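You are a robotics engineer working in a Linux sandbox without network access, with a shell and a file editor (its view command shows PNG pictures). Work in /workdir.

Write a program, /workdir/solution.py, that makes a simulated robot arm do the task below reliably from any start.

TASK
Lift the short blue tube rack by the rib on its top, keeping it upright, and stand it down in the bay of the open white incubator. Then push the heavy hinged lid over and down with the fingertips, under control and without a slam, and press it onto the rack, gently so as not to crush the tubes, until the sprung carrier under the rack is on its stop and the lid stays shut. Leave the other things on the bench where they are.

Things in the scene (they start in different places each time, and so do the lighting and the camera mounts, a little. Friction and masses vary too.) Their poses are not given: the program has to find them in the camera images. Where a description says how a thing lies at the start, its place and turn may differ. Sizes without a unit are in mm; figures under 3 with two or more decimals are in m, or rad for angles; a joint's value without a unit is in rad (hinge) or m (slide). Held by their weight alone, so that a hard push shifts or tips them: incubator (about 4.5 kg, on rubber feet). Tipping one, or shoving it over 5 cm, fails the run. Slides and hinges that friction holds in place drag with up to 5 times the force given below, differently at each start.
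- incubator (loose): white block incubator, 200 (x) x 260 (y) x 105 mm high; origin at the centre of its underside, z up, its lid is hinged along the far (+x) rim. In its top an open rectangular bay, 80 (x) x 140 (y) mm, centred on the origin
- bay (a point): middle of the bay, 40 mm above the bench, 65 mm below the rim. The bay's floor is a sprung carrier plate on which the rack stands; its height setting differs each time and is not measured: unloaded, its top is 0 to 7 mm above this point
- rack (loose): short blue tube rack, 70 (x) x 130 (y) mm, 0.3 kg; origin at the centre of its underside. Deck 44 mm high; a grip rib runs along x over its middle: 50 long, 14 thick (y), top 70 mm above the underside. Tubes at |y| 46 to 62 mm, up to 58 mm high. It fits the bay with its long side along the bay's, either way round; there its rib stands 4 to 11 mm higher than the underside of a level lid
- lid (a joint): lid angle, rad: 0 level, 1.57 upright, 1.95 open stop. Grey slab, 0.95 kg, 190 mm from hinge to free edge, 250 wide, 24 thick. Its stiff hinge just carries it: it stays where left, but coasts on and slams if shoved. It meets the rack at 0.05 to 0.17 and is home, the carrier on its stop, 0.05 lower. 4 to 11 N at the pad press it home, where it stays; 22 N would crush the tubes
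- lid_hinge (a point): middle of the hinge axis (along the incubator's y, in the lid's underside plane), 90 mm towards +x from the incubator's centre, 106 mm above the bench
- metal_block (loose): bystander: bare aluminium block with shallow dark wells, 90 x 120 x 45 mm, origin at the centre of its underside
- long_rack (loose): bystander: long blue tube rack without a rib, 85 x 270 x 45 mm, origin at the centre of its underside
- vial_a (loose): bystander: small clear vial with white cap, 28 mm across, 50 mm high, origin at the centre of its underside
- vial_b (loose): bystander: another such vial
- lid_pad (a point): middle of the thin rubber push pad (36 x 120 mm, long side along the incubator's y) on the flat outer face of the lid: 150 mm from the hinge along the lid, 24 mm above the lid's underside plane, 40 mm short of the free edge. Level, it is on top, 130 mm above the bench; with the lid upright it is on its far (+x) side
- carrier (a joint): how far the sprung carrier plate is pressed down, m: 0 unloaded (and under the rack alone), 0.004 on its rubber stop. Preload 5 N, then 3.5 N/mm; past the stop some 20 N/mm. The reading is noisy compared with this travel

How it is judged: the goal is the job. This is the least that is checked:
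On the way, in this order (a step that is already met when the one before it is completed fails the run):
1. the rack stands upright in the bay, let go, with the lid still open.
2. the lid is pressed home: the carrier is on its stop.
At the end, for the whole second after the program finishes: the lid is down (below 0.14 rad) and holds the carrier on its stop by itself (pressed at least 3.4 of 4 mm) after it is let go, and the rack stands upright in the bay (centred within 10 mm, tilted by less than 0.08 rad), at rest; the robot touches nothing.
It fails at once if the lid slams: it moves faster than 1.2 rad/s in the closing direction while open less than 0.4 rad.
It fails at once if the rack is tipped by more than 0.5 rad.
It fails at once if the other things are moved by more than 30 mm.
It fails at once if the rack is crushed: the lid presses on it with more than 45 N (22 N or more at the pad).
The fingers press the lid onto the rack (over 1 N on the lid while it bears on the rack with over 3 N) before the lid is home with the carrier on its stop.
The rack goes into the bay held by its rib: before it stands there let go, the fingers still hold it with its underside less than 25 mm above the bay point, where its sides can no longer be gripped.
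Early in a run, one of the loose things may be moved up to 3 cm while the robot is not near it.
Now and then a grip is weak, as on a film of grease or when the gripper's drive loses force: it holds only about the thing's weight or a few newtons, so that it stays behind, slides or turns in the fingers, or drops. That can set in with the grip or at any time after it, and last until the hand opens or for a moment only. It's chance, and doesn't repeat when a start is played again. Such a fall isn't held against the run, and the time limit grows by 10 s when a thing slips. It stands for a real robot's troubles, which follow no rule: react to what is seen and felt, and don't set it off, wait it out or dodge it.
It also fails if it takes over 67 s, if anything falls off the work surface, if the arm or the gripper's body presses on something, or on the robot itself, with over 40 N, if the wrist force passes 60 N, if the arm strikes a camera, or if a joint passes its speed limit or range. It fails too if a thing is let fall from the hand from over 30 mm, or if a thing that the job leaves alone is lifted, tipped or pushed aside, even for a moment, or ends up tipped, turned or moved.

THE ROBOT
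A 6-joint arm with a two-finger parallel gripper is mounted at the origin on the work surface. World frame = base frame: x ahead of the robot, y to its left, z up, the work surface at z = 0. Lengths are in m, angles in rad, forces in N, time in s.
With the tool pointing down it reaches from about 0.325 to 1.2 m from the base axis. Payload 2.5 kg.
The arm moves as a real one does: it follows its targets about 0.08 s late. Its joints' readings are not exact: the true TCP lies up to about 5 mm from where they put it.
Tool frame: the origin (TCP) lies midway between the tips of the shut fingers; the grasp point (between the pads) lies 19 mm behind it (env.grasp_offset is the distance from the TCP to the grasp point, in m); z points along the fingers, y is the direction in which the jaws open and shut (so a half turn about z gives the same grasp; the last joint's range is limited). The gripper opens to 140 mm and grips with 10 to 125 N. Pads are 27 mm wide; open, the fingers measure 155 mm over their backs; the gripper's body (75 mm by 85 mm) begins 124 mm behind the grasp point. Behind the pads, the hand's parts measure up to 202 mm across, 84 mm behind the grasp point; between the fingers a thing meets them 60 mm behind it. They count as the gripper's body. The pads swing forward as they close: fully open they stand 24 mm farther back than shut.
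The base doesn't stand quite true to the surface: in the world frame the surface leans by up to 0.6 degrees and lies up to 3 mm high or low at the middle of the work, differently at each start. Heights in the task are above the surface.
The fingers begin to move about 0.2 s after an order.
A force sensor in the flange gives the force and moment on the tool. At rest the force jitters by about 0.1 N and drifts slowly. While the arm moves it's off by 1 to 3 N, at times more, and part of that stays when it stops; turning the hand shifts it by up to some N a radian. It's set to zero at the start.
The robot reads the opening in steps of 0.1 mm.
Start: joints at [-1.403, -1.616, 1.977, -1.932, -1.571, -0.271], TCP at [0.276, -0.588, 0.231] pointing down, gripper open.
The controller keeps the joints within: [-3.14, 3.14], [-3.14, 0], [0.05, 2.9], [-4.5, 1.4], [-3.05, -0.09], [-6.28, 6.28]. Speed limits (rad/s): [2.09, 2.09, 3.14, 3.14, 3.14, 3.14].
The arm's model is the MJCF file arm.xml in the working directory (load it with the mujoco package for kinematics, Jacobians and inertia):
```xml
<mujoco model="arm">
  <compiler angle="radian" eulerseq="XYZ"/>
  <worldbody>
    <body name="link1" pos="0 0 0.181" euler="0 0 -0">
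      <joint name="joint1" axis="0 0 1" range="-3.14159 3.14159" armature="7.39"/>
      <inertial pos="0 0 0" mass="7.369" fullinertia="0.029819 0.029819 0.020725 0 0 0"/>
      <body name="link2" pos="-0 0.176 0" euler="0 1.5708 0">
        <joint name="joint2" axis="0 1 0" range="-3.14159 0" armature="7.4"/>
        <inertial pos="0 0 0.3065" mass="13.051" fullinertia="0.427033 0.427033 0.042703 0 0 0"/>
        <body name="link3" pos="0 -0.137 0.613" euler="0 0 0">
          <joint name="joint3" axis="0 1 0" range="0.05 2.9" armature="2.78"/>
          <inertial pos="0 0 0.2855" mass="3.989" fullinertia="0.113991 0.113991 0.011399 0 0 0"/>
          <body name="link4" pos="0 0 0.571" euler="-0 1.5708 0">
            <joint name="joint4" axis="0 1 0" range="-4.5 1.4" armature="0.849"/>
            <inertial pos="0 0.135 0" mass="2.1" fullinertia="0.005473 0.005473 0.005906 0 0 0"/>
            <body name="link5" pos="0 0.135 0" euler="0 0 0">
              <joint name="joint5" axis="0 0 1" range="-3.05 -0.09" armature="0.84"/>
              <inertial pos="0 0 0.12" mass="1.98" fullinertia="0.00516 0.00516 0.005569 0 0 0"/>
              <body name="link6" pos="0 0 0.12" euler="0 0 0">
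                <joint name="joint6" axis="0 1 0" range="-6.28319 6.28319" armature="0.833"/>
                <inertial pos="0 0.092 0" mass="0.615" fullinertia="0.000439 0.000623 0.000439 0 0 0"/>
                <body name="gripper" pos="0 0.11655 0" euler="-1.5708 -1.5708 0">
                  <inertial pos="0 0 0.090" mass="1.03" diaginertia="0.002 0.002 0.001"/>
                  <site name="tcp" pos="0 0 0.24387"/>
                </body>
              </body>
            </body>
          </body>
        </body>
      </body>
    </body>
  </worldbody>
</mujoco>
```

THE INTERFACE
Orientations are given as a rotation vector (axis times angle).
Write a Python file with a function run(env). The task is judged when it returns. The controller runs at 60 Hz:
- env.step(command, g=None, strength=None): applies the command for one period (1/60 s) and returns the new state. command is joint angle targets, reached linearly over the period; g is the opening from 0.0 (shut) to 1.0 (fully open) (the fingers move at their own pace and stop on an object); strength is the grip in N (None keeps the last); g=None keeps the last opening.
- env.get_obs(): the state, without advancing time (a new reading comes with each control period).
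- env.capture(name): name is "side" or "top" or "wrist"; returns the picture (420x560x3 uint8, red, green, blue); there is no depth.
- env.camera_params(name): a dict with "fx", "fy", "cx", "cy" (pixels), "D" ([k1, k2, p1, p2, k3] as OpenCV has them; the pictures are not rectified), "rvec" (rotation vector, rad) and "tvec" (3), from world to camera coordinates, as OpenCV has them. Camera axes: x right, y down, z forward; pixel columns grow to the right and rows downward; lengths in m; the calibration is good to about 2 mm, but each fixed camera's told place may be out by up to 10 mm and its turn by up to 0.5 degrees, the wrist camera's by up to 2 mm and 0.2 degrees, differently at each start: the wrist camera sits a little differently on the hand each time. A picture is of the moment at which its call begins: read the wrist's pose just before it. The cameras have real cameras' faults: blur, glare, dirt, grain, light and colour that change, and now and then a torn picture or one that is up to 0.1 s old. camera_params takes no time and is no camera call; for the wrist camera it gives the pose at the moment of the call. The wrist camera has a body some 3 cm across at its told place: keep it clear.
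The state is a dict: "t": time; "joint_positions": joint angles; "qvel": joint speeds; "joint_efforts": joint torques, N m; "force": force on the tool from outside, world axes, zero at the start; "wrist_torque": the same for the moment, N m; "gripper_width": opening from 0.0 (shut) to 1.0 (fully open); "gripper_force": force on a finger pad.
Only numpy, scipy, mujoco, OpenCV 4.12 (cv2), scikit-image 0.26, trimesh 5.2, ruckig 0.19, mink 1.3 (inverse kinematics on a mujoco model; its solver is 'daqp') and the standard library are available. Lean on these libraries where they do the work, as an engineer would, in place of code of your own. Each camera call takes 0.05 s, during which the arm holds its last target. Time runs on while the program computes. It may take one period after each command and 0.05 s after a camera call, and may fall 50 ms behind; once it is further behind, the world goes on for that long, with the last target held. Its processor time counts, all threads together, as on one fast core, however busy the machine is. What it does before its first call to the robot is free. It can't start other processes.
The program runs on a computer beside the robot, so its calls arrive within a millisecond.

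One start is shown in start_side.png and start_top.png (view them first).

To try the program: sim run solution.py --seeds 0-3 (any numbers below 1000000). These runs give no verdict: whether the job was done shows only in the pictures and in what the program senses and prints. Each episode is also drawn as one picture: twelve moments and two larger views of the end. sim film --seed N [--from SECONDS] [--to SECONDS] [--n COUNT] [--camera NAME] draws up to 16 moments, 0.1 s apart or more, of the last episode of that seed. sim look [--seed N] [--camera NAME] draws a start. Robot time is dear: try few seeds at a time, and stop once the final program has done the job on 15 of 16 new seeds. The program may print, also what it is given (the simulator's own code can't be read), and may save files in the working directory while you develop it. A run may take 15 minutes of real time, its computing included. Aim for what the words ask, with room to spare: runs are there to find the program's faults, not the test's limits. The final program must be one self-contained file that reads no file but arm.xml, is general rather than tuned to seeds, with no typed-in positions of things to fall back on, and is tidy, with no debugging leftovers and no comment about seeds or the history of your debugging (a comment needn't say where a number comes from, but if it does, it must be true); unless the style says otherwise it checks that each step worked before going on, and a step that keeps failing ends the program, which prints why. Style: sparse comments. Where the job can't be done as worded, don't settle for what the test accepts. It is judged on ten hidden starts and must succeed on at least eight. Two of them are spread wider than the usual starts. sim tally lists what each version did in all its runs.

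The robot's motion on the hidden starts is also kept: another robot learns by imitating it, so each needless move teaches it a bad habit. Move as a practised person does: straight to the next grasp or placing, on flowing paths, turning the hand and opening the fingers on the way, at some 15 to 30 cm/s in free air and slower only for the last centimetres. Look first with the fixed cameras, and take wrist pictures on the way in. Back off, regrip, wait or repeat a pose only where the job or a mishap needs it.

View /workdir/start_side.png

View /workdir/start_top.png

```bash
cd /workdir; ls -la; sim --help; nproc; python -V
```

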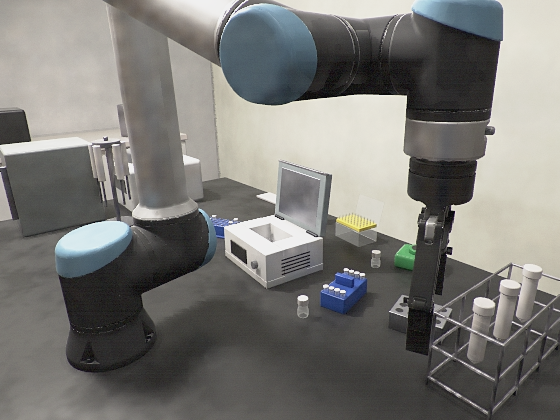

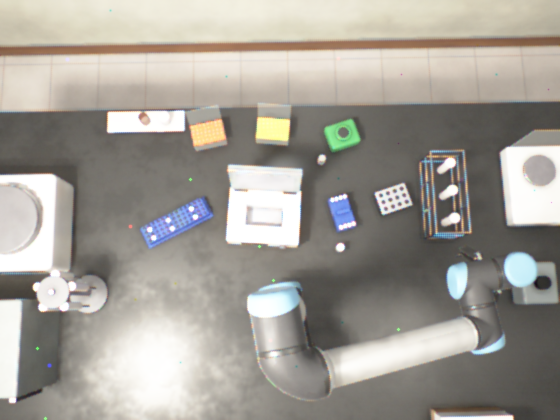

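```text
total 596
drwxr-xr-x  3 agent agent   4096 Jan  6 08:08 .
drwxr-xr-x 23 root  root    4096 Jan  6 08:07 ..
-rw-r--r--  1 agent agent   1916 Jan  1  1970 arm.xml
drwxr-xr-x  2 agent agent   4096 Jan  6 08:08 pics
-rw-r--r--  1 agent agent 351374 Jan  1  1970 start_side.png
-rw-r--r--  1 agent agent 240869 Jan  1  1970 start_top.png
usage: sim [-h] {run,look,film,tally} ...

positional arguments:
  {run,look,film,tally}

options:
  -h, --help            show this help message and exit
4
Python 3.13.15
```

```bash
cd /workdir; sim run --help; sim look --help; sim film --help; ls pics; sim tally; for s in 1 2 3; do sim look --seed $s; done; ls pics
```

```text
usage: sim run [-h] [--seeds SEEDS] [--film] program

positional arguments:
  program

options:
  -h, --help     show this help message and exit
  --seeds SEEDS
  --film
usage: sim look [-h] [--seed SEED] [--camera CAMERA]

options:
  -h, --help       show this help message and exit
  --seed SEED
  --camera CAMERA
usage: sim film [-h] [--seed SEED] [--from START] [--to STOP] [--n N]
                [--camera CAMERA]

options:
  -h, --help       show this help message and exit
  --seed SEED
  --from START
  --to STOP
  --n N
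  --camera CAMERA
no runs yet
picture: /workdir/pics/look_1.png
picture: /workdir/pics/look_2.png
picture: /workdir/pics/look_3.png
look_1.png
look_2.png
look_3.png
```

View /workdir/pics/look_1.png

View /workdir/pics/look_2.png

View /workdir/pics/look_3.png

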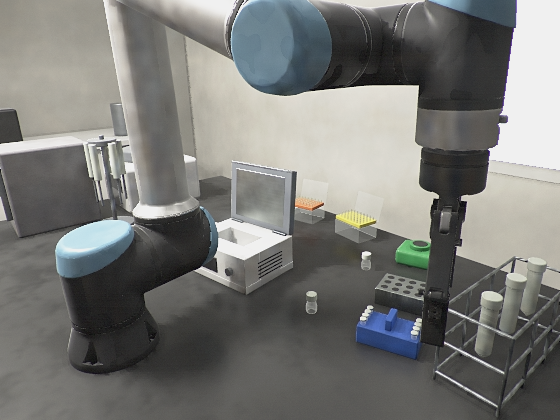

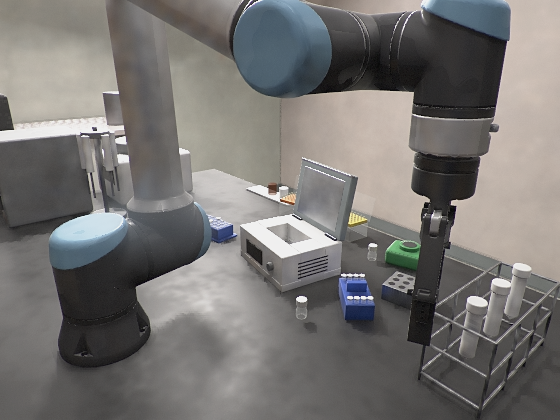

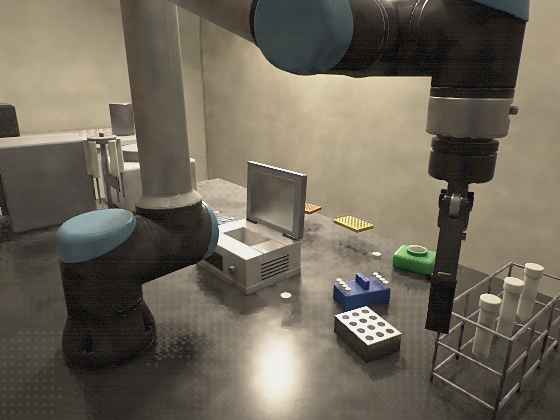

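```bash
cd /workdir; mkdir -p d; for s in $(seq 0 23); do sim look --seed $s --camera top >/dev/null; ls -t pics | head -1 >/dev/null; cp pics/$(ls -t pics | head -1) d/top_$s.png; done; sim look --seed 1 --camera wrist; ls pics | head -50
python -c "
import cv2,numpy as np
ims=[cv2.imread(f'd/top_{s}.png') for s in range(24)]
print(ims[0].shape)
ims=[i[90:330,90:490] for i in ims]
cv2.imwrite('d/m.png',np.vstack([np.hstack(ims[r*4:r*4+4]) for r in range(6)]))"
```

View /workdir/d/m.png

```text
picture: /workdir/pics/look_28.png
look_1.png
look_10.png
look_11.png
look_12.png
look_13.png
look_14.png
look_15.png
look_16.png
look_17.png
look_18.png
look_19.png
look_2.png
look_20.png
look_21.png
look_22.png
look_23.png
look_24.png
look_25.png
look_26.png
look_27.png
look_28.png
look_3.png
look_4.png
look_5.png
look_6.png
look_7.png
look_8.png
look_9.png
(420, 560, 3)
```

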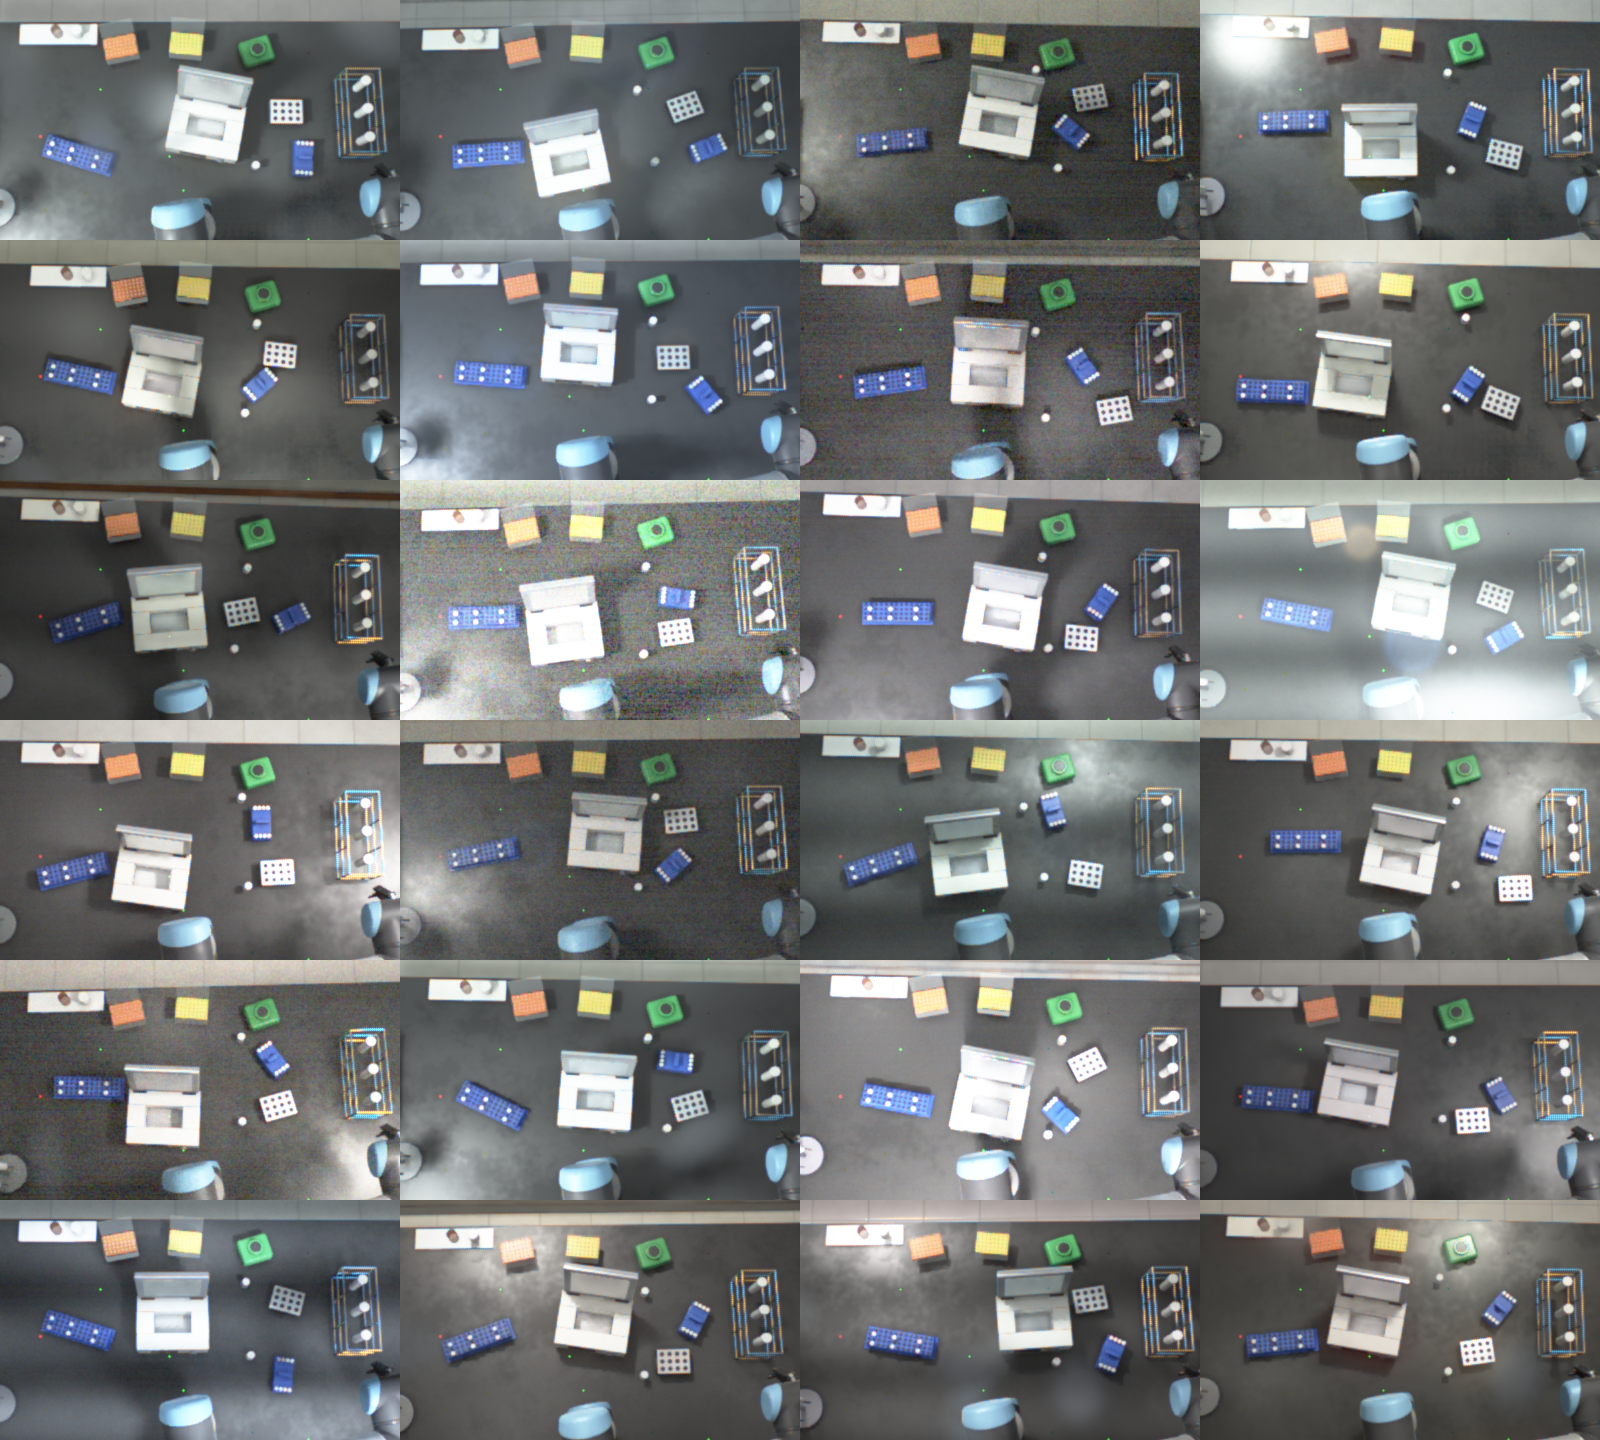

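```bash
cd /workdir; cat > probe.py <<'E'
import numpy as np, mujoco, cv2, pickle
from scipy.spatial.transform import Rotation as R
def run(env):
    m=mujoco.MjModel.from_xml_path('arm.xml'); d=mujoco.MjData(m)
    o=env.get_obs(); print(o, env.grasp_offset, [a for a in dir(env) if a[0]!='_'])
    d.qpos[:]=o['joint_positions']; mujoco.mj_kinematics(m,d)
    p=d.site_xpos[0]; Rt=d.site_xmat[0].reshape(3,3); print(p,Rt)
    for n in ['top','side','wrist']:
        c=env.camera_params(n); print(n,c)
        Rc=R.from_rotvec(c['rvec']).as_matrix(); pc=-Rc.T@np.array(c['tvec']); print(pc,Rc.T)
        cv2.imwrite(f'd/p_{n}.png',env.capture(n)[...,::-1])
    print(Rt.T@(pc-p), Rt.T@Rc.T)
E
sim run probe.py --seeds 0
```

View /workdir/pics/look_28.png

```text
seed 0: ran (1.45 s)
  peaks (forces smoothed over 0.04 s; joint_speed as a share of its limit): {'wrist_N': 0.03, 'joint_speed': 0.0}
  printed:
    {'t': 0.0, 'joint_positions': array([-1.40300534, -1.61630269,  1.97740991, -1.93189801, -1.57079945,
           -0.27101361]), 'qvel': array([ 0.0006575 , -0.00024836, -0.00078476, -0.00050189, -0.00086176,
           -0.00016622]), 'joint_efforts': array([-1.91469799e-01, -3.96361079e+01, -4.48390670e+01, -4.31840177e+00,
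           -1.70517234e-03,  9.85821080e-03]), 'force': array([0., 0., 0.]), 'wrist_torque': array([-8.70385650e-05, -1.22466042e-03,  7.40809822e-04]), 'gripper_force': 0.0, 'gripper_width': 1.0003285714285715} 0.0188 ['IKError', 'camera_params', 'capture', 'get_obs', 'grasp_offset', 'step']
    [ 0.27614704 -0.58843138  0.23120184] [[ 4.24860944e-01 -9.05258625e-01 -8.55842961e-06]
     [-9.05258625e-01 -4.24860944e-01  1.06214218e-05]
     [-1.32512762e-05  3.23496494e-06 -1.00000000e+00]]
    top {'fx': 534.5316666666668, 'fy': 534.3800000000001, 'cx': 277.62166666666667, 'cy': 211.76333333333332, 'D': array([0., 0., 0., 0., 0.]), 'rvec': array([ 2.10849552, -2.13112614,  0.19654478]), 'tvec': array([0.05146557, 0.5635043 , 1.93116822])}
    [0.18997977 0.03820966 2.00300879] [[-0.01013756 -0.98203124  0.18844593]
     [-0.99993261  0.01102204  0.00364622]
     [-0.00565776 -0.18839627 -0.9820768 ]]
    side {'fx': 404.2675, 'fy': 404.39000000000004, 'cx': 282.69666666666666, 'cy': 211.36083333333335, 'D': array([ 5.900e-03, -4.444e-02, -1.500e-04, -7.000e-05,  3.001e-02]), 'rvec': array([ 1.81393181, -0.64037812,  0.46255988]), 'tvec': array([-0.39467039,  0.27205263,  0.90093653])}
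    [-0.1762379  -0.84329977  0.54703718] [[ 0.77736747 -0.1997759   0.59648085]
     [-0.62904292 -0.25018625  0.73601076]
     [ 0.0021941  -0.94736288 -0.32015427]]
    wrist {'fx': 234.94916666666668, 'fy': 234.94916666666668, 'cx': 279.5, 'cy': 209.5, 'D': array([0., 0., 0., 0., 0.]), 'rvec': array([-0.66656903,  2.9952181 ,  0.36050432]), 'tvec': array([0.01769499, 0.60083409, 0.61512367])}
    [ 0.32548944 -0.65325746  0.454976  ] [[-9.05618520e-01 -4.11964658e-01 -1.00698641e-01]
     [-4.24093257e-01  8.79758417e-01  2.14872143e-01]
     [ 7.07483700e-05  2.37297807e-01 -9.71436949e-01]]
    [ 0.07964506 -0.01712484 -0.22377528] [[-8.47861724e-04 -9.71439732e-01 -2.37284907e-01]
     [ 9.99999638e-01 -8.39664119e-04 -1.35610525e-04]
     [-6.75021710e-05 -2.37284937e-01  9.71440093e-01]]
1 run
```

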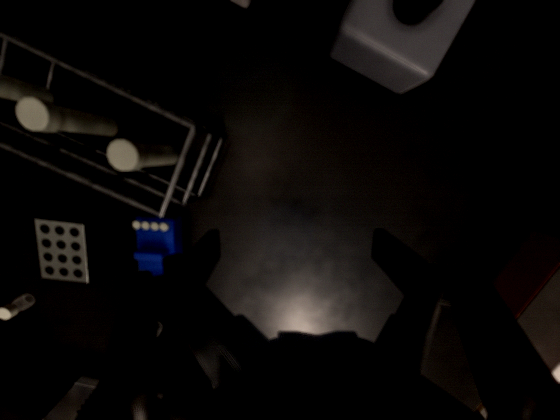

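```bash
cd /workdir; cat > vis0.py <<'E'
import numpy as np, cv2
from scipy.spatial.transform import Rotation as Rot
def rz(a): return Rot.from_rotvec([0,0,a]).as_matrix()
class View:
    def __init__(s,img,c):
        s.img=img; s.K=np.array([[c['fx'],0,c['cx']],[0,c['fy'],c['cy']],[0,0,1.]]); s.D=np.asarray(c['D'],float)
        s.R=Rot.from_rotvec(c['rvec']).as_matrix(); s.t=np.asarray(c['tvec'],float); s.eye=-s.R.T@s.t
    def project(s,P):
        c=P@s.R.T+s.t; return c[...,:2]/c[...,2:]*[s.K[0,0],s.K[1,1]]+s.K[:2,2]
    def plan(s,z,lo,hi,res):
        n=np.round((np.array(hi)-lo)/res).astype(int)
        A=np.array([[res,0,lo[0]],[0,res,lo[1]],[0,0,z]])
        H=s.R@A; H[:,2]+=s.t
        return cv2.warpPerspective(s.img,s.K@H,tuple(n),flags=cv2.INTER_LINEAR|cv2.WARP_INVERSE_MAP,borderMode=cv2.BORDER_REPLICATE)
def box_kernel(yaw,res,half,boxes):
    g=np.arange(-half,half+1)*res; X,Y=np.meshgrid(g,g); c,s=np.cos(yaw),np.sin(yaw)
    x,y=c*X+s*Y,-s*X+c*Y
    k=np.zeros_like(x)
    for x0,x1,y0,y1 in boxes: k=np.maximum(k,np.clip(np.minimum.reduce([x-x0,x1-x,y-y0,y1-y])/res+.5,0,1))
    return (k/k.sum()).astype(np.float32)
LO,HI=np.array([.15,-.75]),np.array([1.05,.75])
def find_inc(v):
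    res=.008
    g=cv2.GaussianBlur(v.plan(.105,LO,HI,res/2).min(2).astype(np.float32),(0,0),1)[::2,::2]
    g=np.sqrt(g)
    best=(-1e9,)
    for yaw in np.arange(-.8,.81,.08):
        f=lambda i,o: cv2.filter2D(g,-1,box_kernel(yaw,res,23,[i])-box_kernel(yaw,res,23,[o]))
        e=[f((-.1,.07,.105,.13),(-.1,.07,.13,.15)),f((-.1,.07,-.13,-.105),(-.1,.07,-.15,-.13)),f((-.1,-.075,-.13,.13),(-.125,-.1,-.13,.13))]
        s=np.minimum.reduce(e)+np.mean(e,0)*.5
        i=np.unravel_index(s.argmax(),s.shape)
        if s[i]>best[0]: best=(s[i],LO[0]+i[1]*res,LO[1]+i[0]*res,yaw)
    return best
def blueness(img):
    f=cv2.GaussianBlur(img,(0,0),1).astype(np.float32)
    return (f[...,2]-np.maximum(f[...,0],f[...,1]))/(f[...,2]+20)
def find_rack(v):
    res=.004
    b=blueness(v.plan(.044,LO,HI,res)); b-=np.median(b)
    m=cv2.morphologyEx((b>.45*np.sort(b.ravel())[-400]).astype(np.uint8),cv2.MORPH_CLOSE,np.ones((3,3)))
    m=cv2.morphologyEx(m,cv2.MORPH_OPEN,np.ones((3,3)))
    out=[]
    for c in cv2.findContours(m,cv2.RETR_EXTERNAL,cv2.CHAIN_APPROX_NONE)[0]:
        (x,y),(w,h),a=cv2.minAreaRect(c); a=np.radians(a)
        if w>h: w,h,a=h,w,a+np.pi/2
        out.append((np.hypot(w*res-.072,h*res-.125),LO[0]+x*res,LO[1]+y*res,a,w*res,h*res))
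    return sorted(out)
if __name__=='__main__':
    import time
    c={'fx': 534.53, 'fy': 534.38, 'cx': 277.62, 'cy': 211.76, 'D': np.zeros(5), 'rvec': [ 2.10849552, -2.13112614,  0.19654478], 'tvec': [0.05146557, 0.5635043 , 1.93116822]}
    for s in range(24):
        v=View(cv2.imread(f'd/top_{s}.png')[...,::-1].copy(),c); t=time.time()
        r=find_rack(v)
        print(s,np.round(find_inc(v),3),np.round(r[0],3),round(r[1][0],3),round(time.time()-t,2))
E
python vis0.py
```

```text
0 [ 4.993  0.526 -0.014 -0.24 ] [ 0.018  0.425 -0.375  1.521  0.085  0.137] 0.153 0.1
1 [5.666 0.406 0.114 0.24 ] [ 0.026  0.466 -0.4    0.367  0.081  0.101] 0.074 0.12
2 [ 8.17  0.55  0.01 -0.16] [ 0.024  0.528 -0.258  2.489  0.094  0.135] 0.052 0.1
3 [ 7.118  0.462  0.074 -0.   ] [ 0.012  0.56  -0.264  1.19   0.084  0.128] 0.078 0.1
4 [ 6.454  0.478  0.138 -0.16 ] [ 0.008  0.471 -0.21   0.714  0.08   0.124] 0.126 0.1
5 [ 6.725  0.582  0.082 -0.08 ] [ 0.021  0.44  -0.379  2.232  0.091  0.135] 0.153 0.1
6 [ 7.066  0.51   0.042 -0.08 ] [ 0.02   0.543 -0.304  2.111  0.091  0.131] 0.083 0.1
7 [ 6.625  0.478  0.178 -0.08 ] [ 0.028  0.479 -0.251  0.951  0.085  0.1  ] 0.083 0.11
8 [7.193 0.486 0.114 0.08 ] [ 0.029  0.506 -0.34   0.437  0.083  0.098] 0.07 0.1
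9 [5.4   0.446 0.13  0.08 ] [ 0.014  0.578 -0.277  3.012  0.086  0.125] 0.112 0.1
10 [ 6.944e+00  4.940e-01 -6.000e-03 -1.600e-01] [ 0.013  0.554 -0.371  0.927  0.082  0.134] 0.103 0.1
11 [ 3.541  0.534 -0.038 -0.16 ] [0.029 0.387 0.033 1.824 0.043 0.127] 0.031 0.1
12 [ 7.806  0.43   0.178 -0.16 ] [ 0.012  0.628 -0.228  1.571  0.084  0.124] 0.154 0.1
13 [ 7.043  0.558 -0.014 -0.08 ] [ 0.014  0.468 -0.262  0.695  0.086  0.129] 0.115 0.1
14 [7.117 0.478 0.114 0.08 ] [ 0.012  0.675 -0.199  1.768  0.084  0.128] 0.086 0.11
15 [ 6.954e+00  4.860e-01  2.000e-03 -2.400e-01] [ 0.007  0.547 -0.336  1.272  0.079  0.124] 0.144 0.1
16 [ 7.49  0.43  0.13 -0.08] [ 0.021  0.645 -0.271  2.204  0.09   0.137] 0.133 0.11
17 [ 7.416  0.486  0.018 -0.08 ] [ 0.025  0.639 -0.28   3.058  0.092  0.139] 0.123 0.1
18 [ 5.056  0.462  0.042 -0.16 ] [ 0.017  0.439 -0.223  2.356  0.088  0.119] 0.094 0.1
19 [ 7.38   0.518  0.154 -0.16 ] [ 0.01   0.51  -0.368  2.034  0.082  0.123] 0.062 0.1
20 [ 7.574  0.55   0.098 -0.   ] [ 0.015  0.364 -0.298  1.454  0.082  0.136] 0.102 0.1
21 [ 6.921  0.558  0.026 -0.16 ] [ 0.015  0.561 -0.347  1.071  0.085  0.131] 0.105 0.1
22 [ 6.784  0.558 -0.118  0.08 ] [ 0.017  0.434 -0.402  1.153  0.089  0.129] 0.124 0.1
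23 [ 6.904  0.55   0.122 -0.16 ] [ 0.027  0.615 -0.375  0.876  0.08   0.099] 0.082 0.1
```

```bash
cd /workdir; cat > mot0.py <<'E'
import mujoco, ruckig, pickle, os
DT=1/60
def tool_rot(yaw,tilt): return rz(yaw)@Rot.from_rotvec([0,-tilt,0]).as_matrix()@np.diag([1.,-1,-1])
class Arm:
    def __init__(s,env):
        s.env=env; s.m=mujoco.MjModel.from_xml_path('arm.xml'); s.d=mujoco.MjData(s.m)
        s.obs=env.get_obs(); s.q=np.array(s.obs['joint_positions']); p,R=s.fk(s.q)
        s.x=np.r_[p,np.arctan2(R[1,0],R[0,0]),0]
    def fk(s,q):
        s.d.qpos[:]=q; mujoco.mj_kinematics(s.m,s.d); return s.d.site_xpos[0].copy(),s.d.site_xmat[0].reshape(3,3).copy()
    def cmd(s,x,g=None):
        Rt=tool_rot(x[3],x[4]); J=np.zeros((6,6))
        for _ in range(3):
            p,R=s.fk(s.q); mujoco.mj_comPos(s.m,s.d); mujoco.mj_jacSite(s.m,s.d,J[:3],J[3:],0)
            s.q=s.q+np.linalg.solve(J,np.r_[x[:3]-p,Rot.from_matrix(Rt@R.T).as_rotvec()])
        s.x=np.array(x); s.obs=s.env.step(s.q,g)
    def go(s,x,T,g=None):
        x0=s.x.copy(); n=int(T*60)
        for i in range(1,n+1):
            u=i/n; s.cmd(x0+(np.array(x)-x0)*(10*u**3-15*u**4+6*u**5),g)
        for i in range(12): s.cmd(x)
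def run(env):
    a=Arm(env); rec=[]
    def snap(n):
        c=env.camera_params(n); o=env.get_obs(); im=env.capture(n); rec.append((n,im,c,a.fk(o['joint_positions']),o)); return View(im,c)
    v=snap('top'); snap('side')
    _,ix,iy,iyaw=find_inc(v); _,rx,ry,ryaw,*_=find_rack(v)[0]
    ryaw=(ryaw+2.1+np.pi/2)%np.pi-np.pi/2-2.1
    a.go([rx,ry,.23,ryaw,0],1.8,.33); snap('wrist')
    a.go([rx,ry,.13,ryaw,0],.7); snap('wrist'); snap('wrist')
    a.go([rx,ry,.2,ryaw,0],.5,.1)
    a.go([ix-.04,iy-.1,.2,iyaw-np.pi,0],1.5); snap('wrist')
    a.go([ix-.01,iy,.185,iyaw-np.pi,0],.7); snap('wrist'); snap('top'); snap('side')
    k=len([f for f in os.listdir('d') if f.startswith('rec')])
    pickle.dump(rec,open(f'd/rec{k}.pkl','wb')); print(k)
E
(sed '/^if __name__/,$d' vis0.py; cat mot0.py) > probe.py; sim run probe.py --seeds 1,3,6,9 || true
cat > show.py <<'E'
import pickle,sys,cv2,numpy as np
rows=[]
for k in sys.argv[1:]:
    r=pickle.load(open(f'd/rec{k}.pkl','rb')); rows.append(np.hstack([r[i][1] for i in (3,5,6)]))
cv2.imwrite('d/m.png',np.vstack(rows)[...,::-1])
E
python show.py 0 1 2 3
```

View /workdir/d/m.png

```text
seed 1: ran (8.0 s, 0.05 s of it while the program computed)
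  peaks (forces smoothed over 0.04 s; joint_speed as a share of its limit): {'wrist_N': 2.37, 'joint_speed': 0.68}
  printed:
    1
seed 3: ran (7.95 s)
  peaks (forces smoothed over 0.04 s; joint_speed as a share of its limit): {'wrist_N': 2.38, 'joint_speed': 0.57}
  printed:
    0
seed 6: ran (7.95 s)
  peaks (forces smoothed over 0.04 s; joint_speed as a share of its limit): {'wrist_N': 2.4, 'joint_speed': 0.99}
  printed:
    3
seed 9: ran (7.95 s)
  peaks (forces smoothed over 0.04 s; joint_speed as a share of its limit): {'wrist_N': 2.4, 'joint_speed': 0.94}
  printed:
    2
seed 1 drawn, picture: /workdir/pics/film_5_1.png
seed 3 drawn, picture: /workdir/pics/film_5_3.png
seed 6 drawn, picture: /workdir/pics/film_5_6.png
seed 9 drawn, picture: /workdir/pics/film_5_9.png
4 run
```

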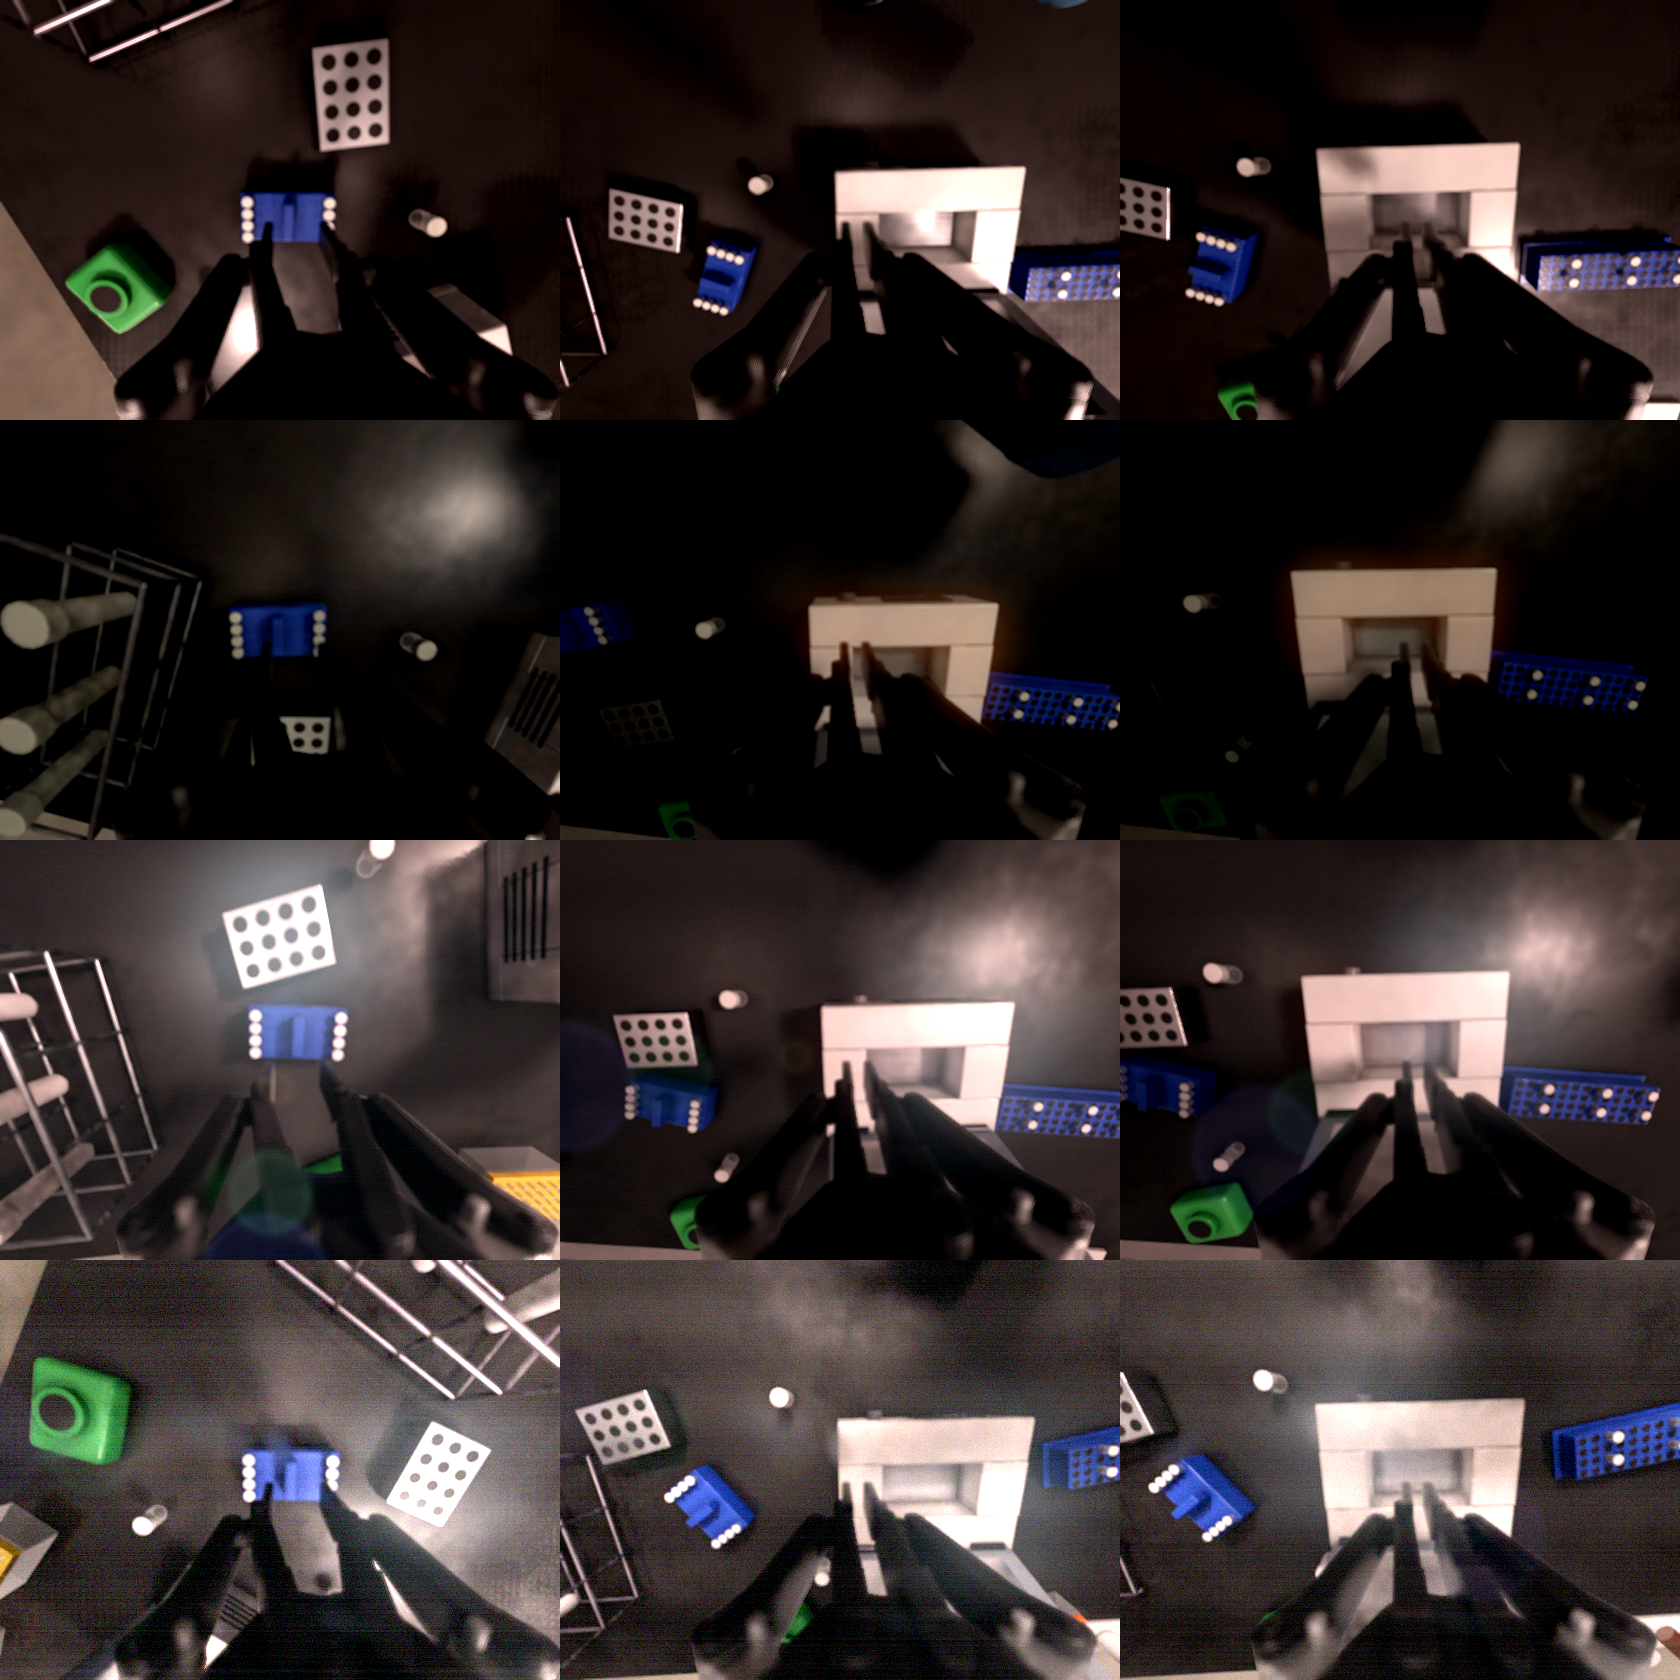

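```bash
cd /workdir; cat > z.py <<'E'
import pickle,cv2,numpy as np
from vis0 import *
rows=[]
for k in range(4):
    r=pickle.load(open(f'd/rec{k}.pkl','rb'))
    g=lambda im:(255*(im/im.max())**.7).astype(np.uint8)
    a=cv2.resize(g(r[3][1][155:255,225:365]),None,fx=4,fy=4,interpolation=cv2.INTER_CUBIC)
    b=cv2.resize(g(r[0][1][145:278,200:333]),(400,400),interpolation=cv2.INTER_CUBIC)
    c=cv2.resize(g(r[1][1][145:305,185:345]),(400,400),interpolation=cv2.INTER_CUBIC)
    rows.append(np.hstack([a,b,c]))
    for i in (0,1,3): print(View(r[i][1],r[i][2]).eye, r[i][2]['D'])
    for x in r: print(np.round(x[4]['force'],2),x[4]['gripper_width'])
cv2.imwrite('d/m.png',np.vstack(rows)[...,::-1])
E
python z.py
```

View /workdir/d/m.png

View /workdir/pics/film_5_1.png

```text
[0.17457117 0.05410204 2.02224706] [0. 0. 0. 0. 0.]
[-0.2022878  -0.81412226  0.53967354] [ 5.900e-03 -4.444e-02 -1.500e-04 -7.000e-05  3.001e-02]
[ 0.53517434 -0.32735237  0.35367714] [0. 0. 0. 0. 0.]
[0. 0. 0.] 1.0003285714285715
[ 0.05 -0.08  0.19] 1.0003285714285715
[ 0.01 -1.37 -0.68] 0.3300428571428571
[ 0.41 -1.02 -0.27] 0.3300428571428571
[ 0.33 -1.23 -0.27] 0.3300428571428571
[-0.07 -2.46 -0.55] 0.0998142857142857
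[-0.48 -1.86 -0.47] 0.0998142857142857
[-0.55 -2.02 -0.56] 0.0998142857142857
[-0.57 -1.87 -0.16] 0.0998142857142857
[0.18390833 0.06254773 2.02107444] [0. 0. 0. 0. 0.]
[-0.1719546  -0.82601751  0.57036335] [ 5.900e-03 -4.444e-02 -1.500e-04 -7.000e-05  3.001e-02]
[ 0.38275044 -0.41890766  0.35368619] [0. 0. 0. 0. 0.]
[0. 0. 0.] 1.0003285714285715
[-0.02 -0.01  0.12] 1.0003285714285715
[-5.31  1.16  0.19] 0.3300428571428571
[-5.62  1.38  0.39] 0.3300428571428571
[-5.28  1.4   0.35] 0.3300428571428571
[-5.71  1.45  0.09] 0.0998142857142857
[-5.48  1.75  0.01] 0.0998142857142857
[-5.41  1.8  -0.1 ] 0.0998142857142857
[-5.55  1.76 -0.03] 0.0998142857142857
[0.19577457 0.06890723 2.02644065] [0. 0. 0. 0. 0.]
[-0.16010158 -0.82037744  0.57765031] [ 5.900e-03 -4.444e-02 -1.500e-04 -7.000e-05  3.001e-02]
[ 0.50285184 -0.2808473   0.35369076] [0. 0. 0. 0. 0.]
[0. 0. 0.] 1.0003285714285715
[-0.19  0.02 -0.12] 1.0003285714285715
[-4.29 -1.12 -0.58] 0.3300428571428571
[-3.64 -0.81  0.11] 0.3300428571428571
[-3.76 -0.42 -0.12] 0.3300428571428571
[-2.88 -1.6  -0.38] 0.0998142857142857
[-3.33 -1.52 -0.45] 0.0998142857142857
[-3.61 -1.66 -0.33] 0.0998142857142857
[-3.65 -1.7  -0.52] 0.0998142857142857
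[0.21897381 0.04347247 2.01867123] [0. 0. 0. 0. 0.]
[-0.17376226 -0.83691572  0.5715647 ] [ 5.900e-03 -4.444e-02 -1.500e-04 -7.000e-05  3.001e-02]
[ 0.61333994 -0.37015051  0.35366911] [0. 0. 0. 0. 0.]
[0. 0. 0.] 1.0003285714285715
[-0.12  0.01  0.09] 1.0003285714285715
[-1.14  0.1   0.08] 0.3300428571428571
[-0.42  0.29  0.48] 0.3300428571428571
[-0.3   0.44  0.34] 0.3300428571428571
[ 0.33 -5.36  0.56] 0.0998142857142857
[ 0.12 -5.65 -0.2 ] 0.0998142857142857
[ 0.05 -5.82 -0.04] 0.0998142857142857
[ 0.2  -5.49 -0.04] 0.0998142857142857
```

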